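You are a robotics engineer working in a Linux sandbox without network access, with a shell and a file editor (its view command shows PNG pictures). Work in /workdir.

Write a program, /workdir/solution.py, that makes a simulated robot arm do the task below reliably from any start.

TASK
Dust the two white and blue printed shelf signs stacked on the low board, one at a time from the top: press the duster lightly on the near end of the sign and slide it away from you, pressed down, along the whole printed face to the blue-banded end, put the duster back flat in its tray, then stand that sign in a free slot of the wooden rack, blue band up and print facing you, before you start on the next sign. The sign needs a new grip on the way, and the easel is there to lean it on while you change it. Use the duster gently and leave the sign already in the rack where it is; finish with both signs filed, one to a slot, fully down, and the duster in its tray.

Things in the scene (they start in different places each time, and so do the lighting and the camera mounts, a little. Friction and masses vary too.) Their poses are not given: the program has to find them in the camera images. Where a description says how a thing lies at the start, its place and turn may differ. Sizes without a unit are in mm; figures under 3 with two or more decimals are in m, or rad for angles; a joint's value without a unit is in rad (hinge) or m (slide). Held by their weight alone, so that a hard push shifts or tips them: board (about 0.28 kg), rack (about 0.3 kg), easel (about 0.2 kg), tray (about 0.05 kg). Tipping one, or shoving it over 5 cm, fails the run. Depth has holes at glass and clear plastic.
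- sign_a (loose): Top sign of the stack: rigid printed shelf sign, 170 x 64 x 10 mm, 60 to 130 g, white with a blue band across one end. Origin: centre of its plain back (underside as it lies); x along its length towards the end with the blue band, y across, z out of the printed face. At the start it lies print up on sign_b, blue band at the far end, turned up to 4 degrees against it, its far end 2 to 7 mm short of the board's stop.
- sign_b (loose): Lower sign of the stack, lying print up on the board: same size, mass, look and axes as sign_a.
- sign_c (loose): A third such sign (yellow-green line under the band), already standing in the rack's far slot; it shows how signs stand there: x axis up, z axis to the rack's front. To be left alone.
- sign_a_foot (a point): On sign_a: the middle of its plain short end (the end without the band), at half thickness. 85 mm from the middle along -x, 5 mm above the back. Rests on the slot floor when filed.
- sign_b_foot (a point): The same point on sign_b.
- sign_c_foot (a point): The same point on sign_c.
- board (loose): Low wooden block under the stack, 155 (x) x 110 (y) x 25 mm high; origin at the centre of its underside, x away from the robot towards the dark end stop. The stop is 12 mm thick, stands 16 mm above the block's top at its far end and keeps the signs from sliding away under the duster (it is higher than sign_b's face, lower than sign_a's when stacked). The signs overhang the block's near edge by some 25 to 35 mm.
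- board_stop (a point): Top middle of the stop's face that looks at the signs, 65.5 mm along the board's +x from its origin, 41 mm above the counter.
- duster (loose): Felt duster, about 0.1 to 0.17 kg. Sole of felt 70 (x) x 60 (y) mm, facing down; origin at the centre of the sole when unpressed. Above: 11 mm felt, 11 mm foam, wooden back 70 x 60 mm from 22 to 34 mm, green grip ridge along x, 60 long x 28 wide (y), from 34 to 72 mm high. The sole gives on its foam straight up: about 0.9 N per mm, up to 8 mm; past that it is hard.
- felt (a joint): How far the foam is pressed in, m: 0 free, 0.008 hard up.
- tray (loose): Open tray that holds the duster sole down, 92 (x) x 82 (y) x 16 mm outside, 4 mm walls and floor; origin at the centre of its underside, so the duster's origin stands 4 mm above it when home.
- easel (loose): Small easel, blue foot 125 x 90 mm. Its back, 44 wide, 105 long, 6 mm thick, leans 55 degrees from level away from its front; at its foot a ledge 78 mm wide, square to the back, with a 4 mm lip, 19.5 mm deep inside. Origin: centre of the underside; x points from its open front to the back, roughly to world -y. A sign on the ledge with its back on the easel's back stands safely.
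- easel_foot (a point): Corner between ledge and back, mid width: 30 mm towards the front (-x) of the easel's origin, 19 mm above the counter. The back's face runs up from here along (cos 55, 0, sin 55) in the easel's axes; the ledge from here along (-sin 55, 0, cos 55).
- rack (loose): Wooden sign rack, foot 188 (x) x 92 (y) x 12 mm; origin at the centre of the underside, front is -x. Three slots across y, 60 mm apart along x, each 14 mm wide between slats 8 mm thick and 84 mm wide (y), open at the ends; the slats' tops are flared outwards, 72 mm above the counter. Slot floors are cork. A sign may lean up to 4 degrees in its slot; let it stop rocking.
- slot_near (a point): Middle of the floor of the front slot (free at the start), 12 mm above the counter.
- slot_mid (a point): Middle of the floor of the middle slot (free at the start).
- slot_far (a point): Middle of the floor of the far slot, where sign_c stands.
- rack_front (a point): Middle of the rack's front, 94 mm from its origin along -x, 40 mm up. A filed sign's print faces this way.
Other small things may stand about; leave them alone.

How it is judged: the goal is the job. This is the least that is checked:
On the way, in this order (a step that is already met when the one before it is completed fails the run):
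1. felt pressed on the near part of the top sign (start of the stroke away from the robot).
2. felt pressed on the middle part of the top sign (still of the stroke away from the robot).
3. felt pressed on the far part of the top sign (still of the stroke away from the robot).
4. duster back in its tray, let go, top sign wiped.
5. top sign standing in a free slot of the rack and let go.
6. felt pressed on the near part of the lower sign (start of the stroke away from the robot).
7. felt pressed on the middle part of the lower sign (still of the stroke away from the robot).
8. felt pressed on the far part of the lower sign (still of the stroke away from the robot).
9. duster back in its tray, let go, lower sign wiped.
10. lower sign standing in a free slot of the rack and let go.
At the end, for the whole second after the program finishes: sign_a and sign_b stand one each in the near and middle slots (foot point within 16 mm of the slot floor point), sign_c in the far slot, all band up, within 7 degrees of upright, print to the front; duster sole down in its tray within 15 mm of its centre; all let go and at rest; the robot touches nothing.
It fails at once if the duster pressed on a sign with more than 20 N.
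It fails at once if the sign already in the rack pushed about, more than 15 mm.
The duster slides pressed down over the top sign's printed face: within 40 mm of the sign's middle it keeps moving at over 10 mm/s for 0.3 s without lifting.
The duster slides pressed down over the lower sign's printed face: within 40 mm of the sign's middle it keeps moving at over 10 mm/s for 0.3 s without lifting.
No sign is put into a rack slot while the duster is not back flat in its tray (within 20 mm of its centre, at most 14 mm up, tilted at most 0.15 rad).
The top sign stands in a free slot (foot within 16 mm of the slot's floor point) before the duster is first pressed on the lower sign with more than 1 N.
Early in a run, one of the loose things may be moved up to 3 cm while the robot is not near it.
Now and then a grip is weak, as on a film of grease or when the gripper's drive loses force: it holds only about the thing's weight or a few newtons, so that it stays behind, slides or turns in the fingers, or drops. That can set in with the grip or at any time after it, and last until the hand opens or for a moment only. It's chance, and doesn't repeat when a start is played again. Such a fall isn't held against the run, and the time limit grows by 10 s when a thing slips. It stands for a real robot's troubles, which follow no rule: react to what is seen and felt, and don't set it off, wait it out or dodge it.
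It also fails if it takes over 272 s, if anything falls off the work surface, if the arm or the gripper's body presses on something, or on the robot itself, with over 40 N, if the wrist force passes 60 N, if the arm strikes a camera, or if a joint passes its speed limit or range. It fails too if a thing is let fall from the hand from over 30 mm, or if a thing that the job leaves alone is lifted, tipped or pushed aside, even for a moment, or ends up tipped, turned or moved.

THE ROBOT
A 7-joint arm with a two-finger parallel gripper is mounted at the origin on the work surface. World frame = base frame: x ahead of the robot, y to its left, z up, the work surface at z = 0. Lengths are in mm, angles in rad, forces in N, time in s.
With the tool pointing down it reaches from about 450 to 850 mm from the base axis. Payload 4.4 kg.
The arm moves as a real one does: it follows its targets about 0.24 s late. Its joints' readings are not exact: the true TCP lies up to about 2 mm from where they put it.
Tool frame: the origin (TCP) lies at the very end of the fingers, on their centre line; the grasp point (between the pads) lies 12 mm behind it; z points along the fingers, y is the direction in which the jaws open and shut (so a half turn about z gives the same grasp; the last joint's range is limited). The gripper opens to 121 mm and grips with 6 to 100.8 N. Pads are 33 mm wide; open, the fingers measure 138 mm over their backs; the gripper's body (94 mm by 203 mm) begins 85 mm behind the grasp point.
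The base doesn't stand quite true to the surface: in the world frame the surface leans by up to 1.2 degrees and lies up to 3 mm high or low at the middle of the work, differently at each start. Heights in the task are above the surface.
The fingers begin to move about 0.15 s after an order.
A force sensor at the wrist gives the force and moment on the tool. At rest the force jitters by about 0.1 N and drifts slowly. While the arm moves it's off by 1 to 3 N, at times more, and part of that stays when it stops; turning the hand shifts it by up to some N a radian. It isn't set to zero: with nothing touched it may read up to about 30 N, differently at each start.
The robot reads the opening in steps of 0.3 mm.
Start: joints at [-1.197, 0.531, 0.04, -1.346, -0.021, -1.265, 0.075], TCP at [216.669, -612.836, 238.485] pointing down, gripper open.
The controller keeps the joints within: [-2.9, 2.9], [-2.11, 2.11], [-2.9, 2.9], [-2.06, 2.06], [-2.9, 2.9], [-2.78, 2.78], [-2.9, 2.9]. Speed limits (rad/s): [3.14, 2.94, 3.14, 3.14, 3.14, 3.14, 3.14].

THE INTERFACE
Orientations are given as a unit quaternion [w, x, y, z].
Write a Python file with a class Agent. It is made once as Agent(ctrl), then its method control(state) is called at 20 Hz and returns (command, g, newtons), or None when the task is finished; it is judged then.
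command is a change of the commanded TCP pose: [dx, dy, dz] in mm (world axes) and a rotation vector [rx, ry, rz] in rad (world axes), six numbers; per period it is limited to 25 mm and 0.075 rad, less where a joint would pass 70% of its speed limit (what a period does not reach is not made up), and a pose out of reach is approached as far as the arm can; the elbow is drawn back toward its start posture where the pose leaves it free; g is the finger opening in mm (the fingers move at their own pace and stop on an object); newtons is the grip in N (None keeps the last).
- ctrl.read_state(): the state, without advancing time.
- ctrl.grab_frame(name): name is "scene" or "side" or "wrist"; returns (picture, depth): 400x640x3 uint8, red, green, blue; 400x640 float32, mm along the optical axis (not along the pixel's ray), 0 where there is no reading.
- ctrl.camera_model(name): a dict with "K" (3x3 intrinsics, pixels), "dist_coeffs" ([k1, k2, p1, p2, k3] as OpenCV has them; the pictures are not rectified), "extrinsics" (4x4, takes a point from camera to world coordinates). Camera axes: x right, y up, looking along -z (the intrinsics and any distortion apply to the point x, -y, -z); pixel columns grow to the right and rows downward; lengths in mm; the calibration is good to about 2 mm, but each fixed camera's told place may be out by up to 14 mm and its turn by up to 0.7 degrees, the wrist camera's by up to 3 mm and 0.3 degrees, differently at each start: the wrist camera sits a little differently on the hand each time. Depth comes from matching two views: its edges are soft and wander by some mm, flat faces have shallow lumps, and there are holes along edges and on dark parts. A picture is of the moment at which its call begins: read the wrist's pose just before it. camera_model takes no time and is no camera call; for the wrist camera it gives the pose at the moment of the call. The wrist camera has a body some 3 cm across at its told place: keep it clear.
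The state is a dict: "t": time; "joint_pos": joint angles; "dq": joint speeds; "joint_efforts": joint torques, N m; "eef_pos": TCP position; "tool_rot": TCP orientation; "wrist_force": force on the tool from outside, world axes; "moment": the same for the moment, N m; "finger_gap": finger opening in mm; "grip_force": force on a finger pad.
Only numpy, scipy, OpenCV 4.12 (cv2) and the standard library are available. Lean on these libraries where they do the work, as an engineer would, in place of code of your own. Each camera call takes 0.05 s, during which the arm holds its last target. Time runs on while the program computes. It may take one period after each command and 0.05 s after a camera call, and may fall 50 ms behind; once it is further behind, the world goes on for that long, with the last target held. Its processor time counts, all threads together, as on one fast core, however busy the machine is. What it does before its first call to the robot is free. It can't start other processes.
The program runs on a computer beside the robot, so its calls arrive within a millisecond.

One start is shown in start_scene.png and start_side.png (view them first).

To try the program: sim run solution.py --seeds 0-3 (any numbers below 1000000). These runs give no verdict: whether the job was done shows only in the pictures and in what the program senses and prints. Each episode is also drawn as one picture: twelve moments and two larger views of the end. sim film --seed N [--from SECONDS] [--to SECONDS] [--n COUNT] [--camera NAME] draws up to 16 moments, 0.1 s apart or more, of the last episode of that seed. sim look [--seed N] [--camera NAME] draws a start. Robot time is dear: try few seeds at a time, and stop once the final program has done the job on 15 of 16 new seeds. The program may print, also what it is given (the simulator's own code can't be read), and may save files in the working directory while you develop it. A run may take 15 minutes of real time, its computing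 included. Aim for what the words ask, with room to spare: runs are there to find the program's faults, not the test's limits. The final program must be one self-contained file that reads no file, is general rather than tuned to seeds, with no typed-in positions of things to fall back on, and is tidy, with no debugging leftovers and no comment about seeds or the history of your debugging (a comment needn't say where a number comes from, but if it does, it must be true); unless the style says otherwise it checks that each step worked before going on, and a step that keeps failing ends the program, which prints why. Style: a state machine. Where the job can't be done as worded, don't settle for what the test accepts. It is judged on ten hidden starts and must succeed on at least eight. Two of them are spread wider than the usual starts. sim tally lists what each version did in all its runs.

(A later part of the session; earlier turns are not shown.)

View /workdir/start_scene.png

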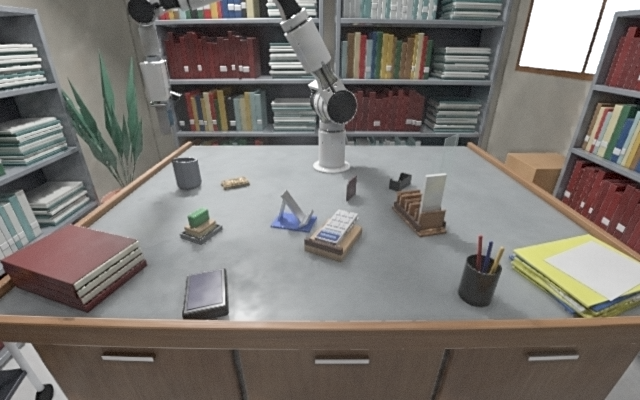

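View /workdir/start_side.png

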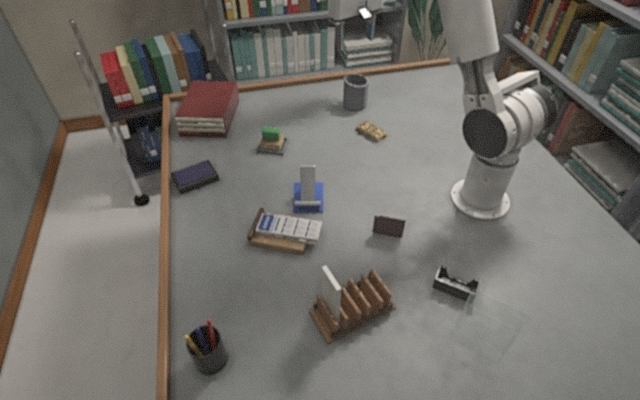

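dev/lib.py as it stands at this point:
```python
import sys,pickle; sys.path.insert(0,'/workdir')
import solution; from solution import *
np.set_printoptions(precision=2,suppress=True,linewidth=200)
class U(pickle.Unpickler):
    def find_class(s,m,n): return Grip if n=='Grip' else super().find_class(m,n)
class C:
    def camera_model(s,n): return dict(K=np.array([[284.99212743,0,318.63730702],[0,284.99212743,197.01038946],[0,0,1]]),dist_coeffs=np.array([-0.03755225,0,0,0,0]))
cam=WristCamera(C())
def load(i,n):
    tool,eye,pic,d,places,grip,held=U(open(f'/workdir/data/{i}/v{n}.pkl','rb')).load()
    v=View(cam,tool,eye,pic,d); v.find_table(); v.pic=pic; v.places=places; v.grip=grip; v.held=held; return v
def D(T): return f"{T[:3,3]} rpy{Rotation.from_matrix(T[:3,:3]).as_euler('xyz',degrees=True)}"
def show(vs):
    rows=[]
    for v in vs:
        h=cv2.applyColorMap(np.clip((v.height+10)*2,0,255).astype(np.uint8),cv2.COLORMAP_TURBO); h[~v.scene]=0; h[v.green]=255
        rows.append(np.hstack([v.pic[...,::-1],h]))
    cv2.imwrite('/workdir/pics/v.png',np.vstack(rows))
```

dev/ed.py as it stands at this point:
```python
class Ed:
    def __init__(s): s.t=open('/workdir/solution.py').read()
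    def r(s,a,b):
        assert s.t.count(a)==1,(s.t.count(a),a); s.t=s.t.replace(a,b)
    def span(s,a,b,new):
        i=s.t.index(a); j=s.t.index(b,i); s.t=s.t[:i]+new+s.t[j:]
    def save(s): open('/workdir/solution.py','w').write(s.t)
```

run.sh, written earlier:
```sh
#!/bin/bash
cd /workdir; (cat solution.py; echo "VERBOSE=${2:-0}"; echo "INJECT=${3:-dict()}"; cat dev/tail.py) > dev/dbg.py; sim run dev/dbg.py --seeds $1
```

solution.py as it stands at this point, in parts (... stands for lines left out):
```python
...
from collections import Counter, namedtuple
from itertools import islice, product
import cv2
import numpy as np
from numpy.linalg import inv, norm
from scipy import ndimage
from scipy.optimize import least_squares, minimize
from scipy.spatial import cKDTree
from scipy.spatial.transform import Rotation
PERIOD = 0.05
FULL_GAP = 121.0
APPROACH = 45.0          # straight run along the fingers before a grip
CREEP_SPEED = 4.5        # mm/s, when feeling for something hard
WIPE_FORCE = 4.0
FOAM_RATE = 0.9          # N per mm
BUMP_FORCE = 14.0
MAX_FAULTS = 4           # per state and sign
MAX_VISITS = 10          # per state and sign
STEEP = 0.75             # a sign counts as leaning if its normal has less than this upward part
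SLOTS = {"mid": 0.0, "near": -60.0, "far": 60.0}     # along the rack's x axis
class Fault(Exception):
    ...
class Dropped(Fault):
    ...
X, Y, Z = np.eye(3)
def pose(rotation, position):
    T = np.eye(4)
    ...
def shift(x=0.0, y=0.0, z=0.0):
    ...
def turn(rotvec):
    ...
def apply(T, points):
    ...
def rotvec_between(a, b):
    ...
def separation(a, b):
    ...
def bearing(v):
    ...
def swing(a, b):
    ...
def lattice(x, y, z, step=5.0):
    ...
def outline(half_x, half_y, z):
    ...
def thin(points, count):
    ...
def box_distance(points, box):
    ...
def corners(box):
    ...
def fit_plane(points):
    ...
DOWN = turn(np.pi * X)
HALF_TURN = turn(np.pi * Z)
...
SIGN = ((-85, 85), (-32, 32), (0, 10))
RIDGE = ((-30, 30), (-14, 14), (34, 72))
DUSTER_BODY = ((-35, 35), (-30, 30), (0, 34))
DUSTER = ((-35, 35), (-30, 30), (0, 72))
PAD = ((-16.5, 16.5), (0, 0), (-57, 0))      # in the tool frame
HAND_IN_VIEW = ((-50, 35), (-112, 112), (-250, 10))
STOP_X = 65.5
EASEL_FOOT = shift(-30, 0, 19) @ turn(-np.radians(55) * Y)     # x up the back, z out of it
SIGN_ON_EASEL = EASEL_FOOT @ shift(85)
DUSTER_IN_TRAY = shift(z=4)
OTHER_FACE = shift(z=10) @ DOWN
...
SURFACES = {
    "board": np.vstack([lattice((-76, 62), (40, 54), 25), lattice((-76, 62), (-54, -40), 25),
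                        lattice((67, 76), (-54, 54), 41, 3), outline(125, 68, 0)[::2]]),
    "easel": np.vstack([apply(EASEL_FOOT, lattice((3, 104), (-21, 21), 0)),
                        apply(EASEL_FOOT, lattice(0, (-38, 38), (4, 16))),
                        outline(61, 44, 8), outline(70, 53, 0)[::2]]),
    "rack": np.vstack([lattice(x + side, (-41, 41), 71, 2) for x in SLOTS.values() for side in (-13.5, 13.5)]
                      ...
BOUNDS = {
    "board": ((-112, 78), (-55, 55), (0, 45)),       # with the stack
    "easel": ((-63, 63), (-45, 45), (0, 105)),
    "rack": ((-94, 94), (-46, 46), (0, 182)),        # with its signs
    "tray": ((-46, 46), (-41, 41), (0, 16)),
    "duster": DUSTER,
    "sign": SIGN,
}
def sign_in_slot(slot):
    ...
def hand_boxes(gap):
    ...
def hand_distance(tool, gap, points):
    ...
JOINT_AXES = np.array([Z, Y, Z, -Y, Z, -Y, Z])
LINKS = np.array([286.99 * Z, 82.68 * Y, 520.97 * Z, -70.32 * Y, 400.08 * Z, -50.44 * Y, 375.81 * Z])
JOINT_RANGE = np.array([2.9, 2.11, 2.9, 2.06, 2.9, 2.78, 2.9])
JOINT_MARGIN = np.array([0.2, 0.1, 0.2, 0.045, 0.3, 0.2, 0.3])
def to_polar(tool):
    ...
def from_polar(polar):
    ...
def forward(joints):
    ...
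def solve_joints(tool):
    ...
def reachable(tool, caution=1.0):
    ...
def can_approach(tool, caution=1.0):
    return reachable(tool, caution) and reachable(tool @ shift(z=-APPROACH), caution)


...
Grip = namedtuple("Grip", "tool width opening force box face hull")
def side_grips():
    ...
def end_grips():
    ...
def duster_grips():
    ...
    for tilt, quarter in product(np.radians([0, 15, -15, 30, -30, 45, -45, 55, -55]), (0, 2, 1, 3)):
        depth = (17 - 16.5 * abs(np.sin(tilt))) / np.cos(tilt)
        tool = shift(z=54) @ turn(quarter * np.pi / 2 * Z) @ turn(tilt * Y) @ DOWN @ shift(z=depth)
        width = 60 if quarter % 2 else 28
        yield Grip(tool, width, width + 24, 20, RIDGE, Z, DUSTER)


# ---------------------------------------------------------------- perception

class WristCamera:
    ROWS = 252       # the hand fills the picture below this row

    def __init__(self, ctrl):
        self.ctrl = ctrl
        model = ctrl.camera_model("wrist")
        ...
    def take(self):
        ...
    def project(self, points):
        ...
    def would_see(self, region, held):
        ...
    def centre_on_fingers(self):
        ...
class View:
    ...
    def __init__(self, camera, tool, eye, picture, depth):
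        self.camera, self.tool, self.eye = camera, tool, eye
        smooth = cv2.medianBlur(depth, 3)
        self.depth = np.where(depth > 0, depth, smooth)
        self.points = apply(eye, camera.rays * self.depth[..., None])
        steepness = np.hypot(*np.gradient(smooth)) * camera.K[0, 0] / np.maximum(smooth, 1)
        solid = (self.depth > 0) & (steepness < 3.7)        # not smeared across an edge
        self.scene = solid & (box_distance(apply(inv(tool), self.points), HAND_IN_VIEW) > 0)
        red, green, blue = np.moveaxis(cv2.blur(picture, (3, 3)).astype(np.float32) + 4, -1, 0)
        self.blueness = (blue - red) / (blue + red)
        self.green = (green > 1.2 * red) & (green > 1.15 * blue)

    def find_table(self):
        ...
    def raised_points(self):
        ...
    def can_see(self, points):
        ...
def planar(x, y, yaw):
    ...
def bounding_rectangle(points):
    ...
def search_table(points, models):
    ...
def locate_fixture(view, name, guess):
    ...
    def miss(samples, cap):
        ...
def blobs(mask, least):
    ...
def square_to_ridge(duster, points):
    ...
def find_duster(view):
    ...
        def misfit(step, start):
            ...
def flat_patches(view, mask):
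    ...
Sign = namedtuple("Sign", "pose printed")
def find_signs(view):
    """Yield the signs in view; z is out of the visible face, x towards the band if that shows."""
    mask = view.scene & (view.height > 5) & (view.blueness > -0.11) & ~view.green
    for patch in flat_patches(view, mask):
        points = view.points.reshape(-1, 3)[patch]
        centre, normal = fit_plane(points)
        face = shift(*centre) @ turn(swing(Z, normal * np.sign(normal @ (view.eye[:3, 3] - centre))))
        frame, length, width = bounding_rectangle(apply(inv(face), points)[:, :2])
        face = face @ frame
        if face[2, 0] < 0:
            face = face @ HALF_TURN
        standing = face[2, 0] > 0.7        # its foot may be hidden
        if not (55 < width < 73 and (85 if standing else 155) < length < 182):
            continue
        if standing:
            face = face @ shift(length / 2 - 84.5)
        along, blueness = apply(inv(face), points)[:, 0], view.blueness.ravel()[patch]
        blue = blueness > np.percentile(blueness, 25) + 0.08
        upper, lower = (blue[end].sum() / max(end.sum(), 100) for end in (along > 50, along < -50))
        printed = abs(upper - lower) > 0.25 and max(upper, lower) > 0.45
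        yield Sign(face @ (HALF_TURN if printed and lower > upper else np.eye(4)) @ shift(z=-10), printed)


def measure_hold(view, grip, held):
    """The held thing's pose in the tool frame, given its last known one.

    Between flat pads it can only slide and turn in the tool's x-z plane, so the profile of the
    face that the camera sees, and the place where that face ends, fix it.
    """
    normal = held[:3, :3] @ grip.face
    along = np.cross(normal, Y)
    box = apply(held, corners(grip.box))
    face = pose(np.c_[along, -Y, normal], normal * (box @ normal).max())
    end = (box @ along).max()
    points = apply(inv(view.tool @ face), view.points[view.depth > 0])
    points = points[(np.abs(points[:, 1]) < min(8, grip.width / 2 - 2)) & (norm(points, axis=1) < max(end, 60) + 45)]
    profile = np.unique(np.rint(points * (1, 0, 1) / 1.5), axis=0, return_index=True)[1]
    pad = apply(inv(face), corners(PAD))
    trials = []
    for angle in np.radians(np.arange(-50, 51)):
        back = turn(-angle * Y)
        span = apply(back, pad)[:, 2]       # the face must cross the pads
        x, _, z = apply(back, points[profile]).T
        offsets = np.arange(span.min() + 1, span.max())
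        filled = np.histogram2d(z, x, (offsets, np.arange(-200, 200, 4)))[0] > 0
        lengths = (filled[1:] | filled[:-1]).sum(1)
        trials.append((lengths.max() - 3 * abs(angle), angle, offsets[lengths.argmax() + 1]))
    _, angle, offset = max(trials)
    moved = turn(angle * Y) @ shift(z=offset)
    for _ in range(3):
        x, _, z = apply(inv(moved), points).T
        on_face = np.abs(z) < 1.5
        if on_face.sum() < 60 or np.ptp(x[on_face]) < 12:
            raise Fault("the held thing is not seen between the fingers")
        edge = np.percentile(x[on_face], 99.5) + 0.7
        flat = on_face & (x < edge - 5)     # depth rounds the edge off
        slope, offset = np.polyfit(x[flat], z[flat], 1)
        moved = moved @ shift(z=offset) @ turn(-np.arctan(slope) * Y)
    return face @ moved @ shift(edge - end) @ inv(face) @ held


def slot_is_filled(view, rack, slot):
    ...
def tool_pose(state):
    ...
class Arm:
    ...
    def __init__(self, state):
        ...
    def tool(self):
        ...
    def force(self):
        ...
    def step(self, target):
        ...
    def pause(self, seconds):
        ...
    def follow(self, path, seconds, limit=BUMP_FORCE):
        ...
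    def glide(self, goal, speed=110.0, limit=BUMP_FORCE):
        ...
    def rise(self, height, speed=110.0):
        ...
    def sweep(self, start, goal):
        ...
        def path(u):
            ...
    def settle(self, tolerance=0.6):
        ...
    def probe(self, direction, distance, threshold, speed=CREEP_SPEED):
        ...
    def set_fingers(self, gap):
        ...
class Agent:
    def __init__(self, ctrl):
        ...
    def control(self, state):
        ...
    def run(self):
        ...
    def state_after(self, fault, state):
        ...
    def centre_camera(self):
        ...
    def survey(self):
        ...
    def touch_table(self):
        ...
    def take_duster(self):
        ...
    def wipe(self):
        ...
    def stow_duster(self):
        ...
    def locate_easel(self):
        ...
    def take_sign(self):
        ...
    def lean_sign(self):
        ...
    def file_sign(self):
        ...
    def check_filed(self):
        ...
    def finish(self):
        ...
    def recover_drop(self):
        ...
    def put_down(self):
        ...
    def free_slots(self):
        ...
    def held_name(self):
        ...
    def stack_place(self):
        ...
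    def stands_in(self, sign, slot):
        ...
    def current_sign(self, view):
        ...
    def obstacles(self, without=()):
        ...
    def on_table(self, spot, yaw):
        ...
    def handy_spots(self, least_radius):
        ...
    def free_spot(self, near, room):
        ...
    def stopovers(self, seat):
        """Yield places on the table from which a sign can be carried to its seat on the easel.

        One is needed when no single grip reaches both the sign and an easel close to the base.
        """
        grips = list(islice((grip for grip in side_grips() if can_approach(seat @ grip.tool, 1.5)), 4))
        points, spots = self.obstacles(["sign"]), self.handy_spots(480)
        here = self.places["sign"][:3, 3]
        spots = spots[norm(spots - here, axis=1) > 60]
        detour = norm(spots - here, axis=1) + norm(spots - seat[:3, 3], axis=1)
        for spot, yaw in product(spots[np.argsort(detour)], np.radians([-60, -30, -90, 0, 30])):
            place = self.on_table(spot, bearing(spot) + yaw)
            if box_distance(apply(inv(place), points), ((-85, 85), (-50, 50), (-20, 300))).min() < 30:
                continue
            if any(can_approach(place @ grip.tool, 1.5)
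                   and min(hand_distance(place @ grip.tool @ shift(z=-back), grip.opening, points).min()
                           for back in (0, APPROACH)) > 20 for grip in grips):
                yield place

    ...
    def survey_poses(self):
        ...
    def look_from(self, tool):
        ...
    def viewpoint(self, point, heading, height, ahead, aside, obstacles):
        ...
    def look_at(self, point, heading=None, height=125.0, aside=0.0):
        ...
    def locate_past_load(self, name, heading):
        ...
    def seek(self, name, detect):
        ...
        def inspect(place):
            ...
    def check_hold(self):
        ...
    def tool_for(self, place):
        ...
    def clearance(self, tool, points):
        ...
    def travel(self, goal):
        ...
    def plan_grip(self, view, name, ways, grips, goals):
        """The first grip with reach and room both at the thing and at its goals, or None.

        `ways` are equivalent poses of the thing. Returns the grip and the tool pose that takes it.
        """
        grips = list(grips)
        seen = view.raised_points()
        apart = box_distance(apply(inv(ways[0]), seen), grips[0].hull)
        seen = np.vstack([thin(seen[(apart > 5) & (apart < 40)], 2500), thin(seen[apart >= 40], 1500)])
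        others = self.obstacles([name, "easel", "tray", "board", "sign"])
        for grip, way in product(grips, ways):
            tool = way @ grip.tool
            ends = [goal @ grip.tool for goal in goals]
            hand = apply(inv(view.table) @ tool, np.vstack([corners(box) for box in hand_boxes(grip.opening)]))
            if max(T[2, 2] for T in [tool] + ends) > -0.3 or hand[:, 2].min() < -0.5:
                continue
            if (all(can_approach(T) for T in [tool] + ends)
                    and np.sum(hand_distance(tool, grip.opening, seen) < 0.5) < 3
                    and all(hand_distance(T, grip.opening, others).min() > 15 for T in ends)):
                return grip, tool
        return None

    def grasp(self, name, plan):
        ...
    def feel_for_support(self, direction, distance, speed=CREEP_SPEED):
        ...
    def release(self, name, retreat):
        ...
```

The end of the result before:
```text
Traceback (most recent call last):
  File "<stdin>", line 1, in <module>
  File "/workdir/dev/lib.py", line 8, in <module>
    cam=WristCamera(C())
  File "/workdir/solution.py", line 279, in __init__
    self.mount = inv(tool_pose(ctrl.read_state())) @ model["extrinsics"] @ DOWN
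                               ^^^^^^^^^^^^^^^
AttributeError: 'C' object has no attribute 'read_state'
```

```bash
cd /workdir/dev; python3 - <<'E'
s=open('lib.py').read()
i=s.index('class C:');j=s.index('cam=')
s=s[:i]+"F=pickle.load(open('/workdir/data/ex_1324500.pkl','rb'))[0][2]\nclass C:\n    def camera_model(s,n): return F['m']\n    def read_state(s): return F['st']\n"+s[j:]
open('lib.py','w').write(s)
E
python3 - <<'E'
from lib import *
import glob,time
for i in (1321871,1344984,1328319):
  for n in range(5,45 if i==1321871 else 20):
    try: v=load(i,n)
    except Exception: continue
    if v.grip:
        t=time.time()
        try: print(i,n,v.grip.width,D(v.grip.tool@measure_hold(v,v.grip,inv(v.grip.tool))),'%.2f'%(time.time()-t))
        except Fault as f: print(i,n,f)
v=load(1321871,43); s=list(find_signs(v))[0].pose; seat=v.places['easel']@SIGN_ON_EASEL
seen=v.raised_points(); seen=seen[box_distance(apply(inv(s),seen),SIGN)>5]
for g in side_grips():
    if can_approach(seat@g.tool): print(D(g.tool),solve_joints(s@g.tool),can_approach(s@g.tool),(hand_distance(s@g.tool,80,seen)<.5).sum())
E
```

```text
1321871 7 28 [-0.37  0.    0.56] rpy[-0.   -0.25  0.  ] 0.03
1321871 8 28 [-0.24 -0.    0.59] rpy[-0.   -0.03  0.  ] 0.03
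1321871 9 28 [0.31 0.   0.47] rpy[-0.   -0.45  0.  ] 0.03
1321871 10 28 [0.06 0.   0.54] rpy[-0.   -0.15  0.  ] 0.03
1321871 11 28 [0.24 0.   0.42] rpy[-0.   -0.44  0.  ] 0.03
1321871 15 64 [3.55 0.   1.1 ] rpy[-0.    0.04 -0.  ] 0.04
1321871 16 64 [3.72 0.   1.21] rpy[-0.    0.09 -0.  ] 0.04
1321871 17 64 [3.75 0.   1.09] rpy[ 0.   -0.02  0.  ] 0.04
1321871 18 64 [3.38 0.   0.99] rpy[ 0.   -0.17  0.  ] 0.04
1321871 19 64 [3.69 0.   1.15] rpy[-0.    0.16 -0.  ] 0.05
1321871 21 64 [1.53 0.   0.26] rpy[ 0.   -0.71  0.  ] 0.04
1321871 22 64 [1.67 0.   0.43] rpy[ 0.   -0.62  0.  ] 0.05
1321871 24 10 [-0.17  2.02  0.  ] rpy[ 0.    0.   -0.64] 0.05
1321871 25 10 [-0.21  2.98  0.  ] rpy[ 0.    0.   -1.15] 0.02
1321871 28 28 [-0.34 -0.    0.88] rpy[-0.   -0.42  0.  ] 0.04
1321871 29 28 [-0.19 -0.    0.87] rpy[-0.   -0.55  0.  ] 0.04
1321871 30 28 [-0.3   0.    0.83] rpy[-0.   -0.46  0.  ] 0.04
1321871 31 28 [-0.1   0.    0.81] rpy[-0.   -0.62  0.  ] 0.04
1321871 32 28 [-0.71  0.    0.82] rpy[-0.   -0.36  0.  ] 0.03
1321871 36 64 [0.42 0.   0.68] rpy[ 0.   -0.27  0.  ] 0.04
1321871 39 64 [2.08 0.   0.81] rpy[ 0.   -0.11  0.  ] 0.03
1321871 40 64 [2.24 0.   0.6 ] rpy[ 0.   -0.39  0.  ] 0.04
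1321871 42 64 [0.41 0.   1.22] rpy[ 0.   -0.16  0.  ] 0.04
1321871 44 64 [-0.36  0.    0.32] rpy[-0.   -0.09  0.  ] 0.04
1344984 7 60 [-0.   -0.8  -0.43] rpy[-0.11  0.   -0.  ] 0.03
1344984 8 60 [-0.   -0.44 -0.47] rpy[0.29 0.   0.  ] 0.05
1344984 9 60 [ 0.    0.04 -0.52] rpy[0.65 0.   0.  ] 0.02
1344984 10 60 [ 0.    0.75 -0.59] rpy[1.23 0.   0.  ] 0.05
1344984 11 60 [  0.    15.87 -38.44] rpy[0.08 0.   0.  ] 0.02
1344984 15 64 [1.58 0.   0.95] rpy[-0.    0.09 -0.  ] 0.03
1344984 16 64 [1.8  0.   0.97] rpy[ 0.   -0.05  0.  ] 0.03
1344984 18 10 [-1.25  1.45  0.  ] rpy[ 0.    0.   -0.63] 0.03
1344984 19 10 [-1.24  1.79  0.  ] rpy[ 0.    0.   -0.82] 0.03
1328319 7 28 [-0.67 -0.   -0.7 ] rpy[ 0.   -0.77  0.  ] 0.03
1328319 8 28 [-0.54 -0.   -0.72] rpy[ 0.   -0.32  0.  ] 0.03
1328319 9 28 [-0.89 -0.   -0.64] rpy[ 0.   -0.36  0.  ] 0.03
1328319 10 28 [-0.73 -0.   -0.56] rpy[ 0.   -0.28  0.  ] 0.04
1328319 11 28 [-0.72 -0.   -0.6 ] rpy[ 0.   -0.31  0.  ] 0.04
1328319 15 64 [1.76 0.   0.3 ] rpy[ 0.   -0.14  0.  ] 0.03
1328319 16 64 [1.77 0.   0.32] rpy[ 0.   -0.17  0.  ] 0.05
1328319 18 10 [-9.84 -4.64  0.  ] rpy[0.   0.   3.31] 0.04
1328319 19 10 [-9.87 -4.36  0.  ] rpy[0.   0.   3.19] 0.03
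[11.07  0.   10.05] rpy[180.  30. 180.] [-0.32  0.7   0.   -2.02 -0.7  -0.77 -0.6 ] False 0
[26.07  0.   10.05] rpy[180.  30. 180.] [-0.35  0.7   0.   -2.04 -0.72 -0.75 -0.6 ] False 0
[-3.93  0.   10.05] rpy[180.  30. 180.] [-0.29  0.71  0.   -2.   -0.67 -0.78 -0.59] True 0
[-23.82   0.     6.07] rpy[180.  15. 180.] [-0.41  0.63  0.   -2.02 -0.41 -0.61 -0.92] False 0
[41.07  0.   10.05] rpy[180.  30. 180.] [-0.38  0.69  0.   -2.05 -0.75 -0.74 -0.6 ] False 0
[-18.93   0.    10.05] rpy[180.  30. 180.] [-0.26  0.71  0.   -1.99 -0.65 -0.8  -0.59] True 0
[ 3.22  0.   16.87] rpy[180.  66.   0.] [-1.28  1.08  0.   -1.59  0.88 -1.45  0.41] True 2526
[-38.82   0.     6.07] rpy[180.  15. 180.] [-0.38  0.63  0.   -2.01 -0.4  -0.63 -0.91] True 0
[-33.93   0.    10.05] rpy[180.  30. 180.] [-0.24  0.72  0.   -1.97 -0.63 -0.82 -0.59] True 0
[18.22  0.   16.87] rpy[180.  66.   0.] [-1.3   1.09  0.   -1.57  0.87 -1.47  0.42] True 3431
[ 3.22  0.   16.87] rpy[-180.  -66.  180.] [-1.28  1.08  0.   -1.59  0.88 -1.45 -2.73] False 2526
[33.53  0.   16.09] rpy[180.  60.   0.] [-1.29  1.03  0.   -1.59  0.82 -1.4   0.45] True 2637
[18.22  0.   16.87] rpy[-180.  -66.  180.] [-1.3   1.09  0.   -1.57  0.87 -1.47 -2.73] False 3189
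[33.22  0.   16.87] rpy[180.  66.   0.] [-1.32  1.09  0.   -1.54  0.85 -1.49  0.42] True 4971
[33.53  0.   16.09] rpy[180. -60. 180.] [-1.29  1.03  0.   -1.59  0.82 -1.4  -2.69] False 1675
[48.53  0.   16.09] rpy[180.  60.   0.] [-1.31  1.03  0.   -1.56  0.81 -1.42  0.46] True 3540
[33.22  0.   16.87] rpy[-180.  -66.  180.] [-1.32  1.09  0.   -1.54  0.85 -1.49 -2.72] False 4161
[48.22  0.   16.87] rpy[180.  66.   0.] [-1.34  1.1   0.   -1.51  0.83 -1.51  0.43] True 5765
[48.53  0.   16.09] rpy[180. -60. 180.] [-1.31  1.03  0.   -1.56  0.81 -1.42 -2.68] False 2276
[48.22  0.   16.87] rpy[-180.  -66.  180.] [-1.34  1.1   0.   -1.51  0.83 -1.51 -2.71] False 4808
```

```bash
cd /workdir; grep -E '^(5[89]|6[0-3])\.' data/1328319/st | awk 'NR%2==0{printf "%s:%s/%s ", $1,$11,$12}'; cd dev; python3 - <<'E'
from ed import Ed
e=Ed()
e.r("face), view.points[view.depth > 0])","face), view.points[(view.depth > 0) & ~view.wooden])")
e.r("        self.green = (green > 1.2 * red) & (green > 1.15 * blue)\n","        self.green = (green > 1.2 * red) & (green > 1.15 * blue)\n        self.wooden = (self.blueness < -0.11) & (red > green)\n")
e.r("(view.blueness > -0.11) & ~view.green","~view.wooden & ~view.green")
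e.r("""    return face @ moved @ shift(edge""","""    if apply(inv(moved), pad)[:, 2].min() > 0:
        raise Fault("what is seen between the fingers cannot be held by them")
    return face @ moved @ shift(edge""")
e.r("""        grips = list(islice((grip for grip in side_grips() if can_approach(seat @ grip.tool, 1.5)), 4))
""","""        others = self.obstacles(["sign", "easel"])
        grips = list(islice((grip for grip in side_grips() if grip_suits(grip, seat, others, 1.3)), 4))
""")
e.span("            if any(can_approach(place @ grip.tool, 1.5)","                yield place","            if any(grip_suits(grip, place, points, 1.5) for grip in grips):\n")
e.span("""            ends = [goal @ grip.tool""","                return grip, tool","""            hand = apply(inv(view.table) @ tool, np.vstack([corners(box) for box in hand_boxes(grip.opening)]))
            if (hand[:, 2].min() > -0.5 and all(grip_suits(grip, goal, others) for goal in goals)
                    and can_approach(tool) and np.sum(approach_room(tool, grip, seen) < 0.5) < 3):
""")
e.r("    return reachable(tool, caution) and reachable(","    return tool[2, 2] < -0.3 and reachable(tool, caution) and reachable(")
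e.r('''# ---------------------------------------------------------------- perception
''','''def approach_room(tool, grip, points):
    """Each point's distance from the open hand at either end of its approach."""
    return np.minimum(*(hand_distance(tool @ shift(z=-back), grip.opening, points) for back in (0, APPROACH)))


def grip_suits(grip, place, obstacles, caution=1.0):
    """Whether the hand has reach and room with this grip on a thing at this place."""
    tool = place @ grip.tool
    return can_approach(tool, caution) and approach_room(tool, grip, obstacles).min() > 15 * caution


# ---------------------------------------------------------------- perception
''')
e.save()
E
cd ..; dev/run.sh 15,20,3,8
```

```text
58.06:36.12/0.00 58.16:36.12/0.00 58.26:36.12/0.00 58.36:36.12/0.00 58.46:36.12/0.00 58.56:36.12/0.00 58.66:36.12/0.00 58.76:36.12/0.00 58.86:36.12/0.00 58.96:36.12/0.00 59.06:32.51/0.00 59.16:18.06/0.00 59.26:9.93/17.98 59.36:9.93/17.98 59.46:9.93/11.35 59.56:9.93/11.13 59.66:9.93/11.13 59.76:9.93/11.13 59.86:9.93/11.13 59.96:9.93/11.13 60.06:9.93/11.13 60.16:9.93/11.13 60.26:9.93/11.13 60.36:9.93/11.13 60.46:9.93/11.13 60.56:9.93/11.13 60.66:9.93/11.13 60.76:9.93/11.13 60.86:9.93/11.13 60.96:9.93/11.13 61.06:9.93/11.13 61.16:9.93/11.13 61.26:9.93/11.13 61.36:9.93/11.13 61.46:9.93/11.13 61.56:9.93/11.13 61.66:9.93/11.13 61.76:9.93/11.13 61.86:9.93/11.13 61.96:9.93/11.13 62.06:9.93/11.13 62.16:9.93/11.13 62.26:9.93/11.13 62.36:9.93/11.13 62.46:9.93/11.13 62.56:9.93/11.13 62.66:9.93/11.13 62.76:9.93/11.13 62.86:9.93/11.13 62.96:9.93/11.13 63.06:9.93/11.13 63.16:9.93/11.13 63.26:9.93/11.13 63.36:9.93/11.13 63.64:9.93/11.13 63.74:9.93/11.13 63.84:9.93/11.13 63.94:9.93/11.13 seed 15: ran (157.95 s, 7.55 s of it while the program computed)
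  peaks (forces smoothed over 0.04 s; joint_speed as a share of its limit): {'wrist_N': 13.61, 'joint_speed': 0.4}
  printed:
    id 1321871
    Both signs are dusted and filed, and the duster is in its tray.
    survey@0 touch_table@5 take_duster@14 wipe@19 stow_duster@30 locate_easel@37 take_sign@39 lean_sign@46 take_sign@58 file_sign@65 check_filed@75 take_duster@76 wipe@84 stow_duster@94 locate_easel@101 take_sign@103 put_down@113 take_sign@120 lean_sign@127 take_sign@137 file_sign@144 check_filed@155 finish@156
    corr [0.  2.4 1.3]
seed 20: ran (153.98 s, 4.58 s of it while the program computed)
  peaks (forces smoothed over 0.04 s; joint_speed as a share of its limit): {'wrist_N': 11.15, 'joint_speed': 0.43}
  printed:
    id 1328319
    60.0 s, lean_sign: it slipped out of the fingers
    Both signs are dusted and filed, and the duster is in its tray.
    survey@0 touch_table@5 take_duster@16 wipe@21 stow_duster@32 locate_easel@39 take_sign@41 lean_sign@49 recover_drop@60 take_sign@62 file_sign@69 check_filed@82 take_duster@83 wipe@91 stow_duster@102 locate_easel@109 take_sign@110 lean_sign@119 take_sign@131 file_sign@138 check_filed@151 finish@152
    corr [ 0.  -0.4  1.5]
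seed 3: ran (140.82 s, 5.17 s of it while the program computed)
  peaks (forces smoothed over 0.04 s; joint_speed as a share of its limit): {'wrist_N': 12.47, 'joint_speed': 0.38}
  printed:
    id 1332819
    110.6 s, lean_sign: the easel is not where it was expected
    Both signs are dusted and filed, and the duster is in its tray.
    survey@0 touch_table@6 take_duster@15 wipe@20 stow_duster@30 locate_easel@37 take_sign@38 lean_sign@46 take_sign@58 file_sign@65 check_filed@75 take_duster@76 wipe@83 stow_duster@93 locate_easel@99 take_sign@101 lean_sign@108 lean_sign@111 take_sign@120 file_sign@127 check_filed@138 finish@138
    corr [ 0.  -0.4  1.4]
seed 8: ran (135.75 s, 4.65 s of it while the program computed)
  peaks (forces smoothed over 0.04 s; joint_speed as a share of its limit): {'wrist_N': 9.08, 'joint_speed': 0.33}
  printed:
    id 1364184
    Both signs are dusted and filed, and the duster is in its tray.
    survey@0 touch_table@5 take_duster@15 wipe@20 stow_duster@30 locate_easel@36 take_sign@38 lean_sign@45 take_sign@53 file_sign@62 check_filed@73 take_duster@74 wipe@80 stow_duster@90 locate_easel@96 take_sign@98 lean_sign@104 take_sign@113 file_sign@121 check_filed@133 finish@133
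    corr [0.  0.6 1.6]
seed 3 drawn, picture: /workdir/pics/film_15_3.png
seed 8 drawn, picture: /workdir/pics/film_15_8.png
seed 15 drawn, picture: /workdir/pics/film_15_15.png
seed 20 drawn, picture: /workdir/pics/film_15_20.png
4 run
```

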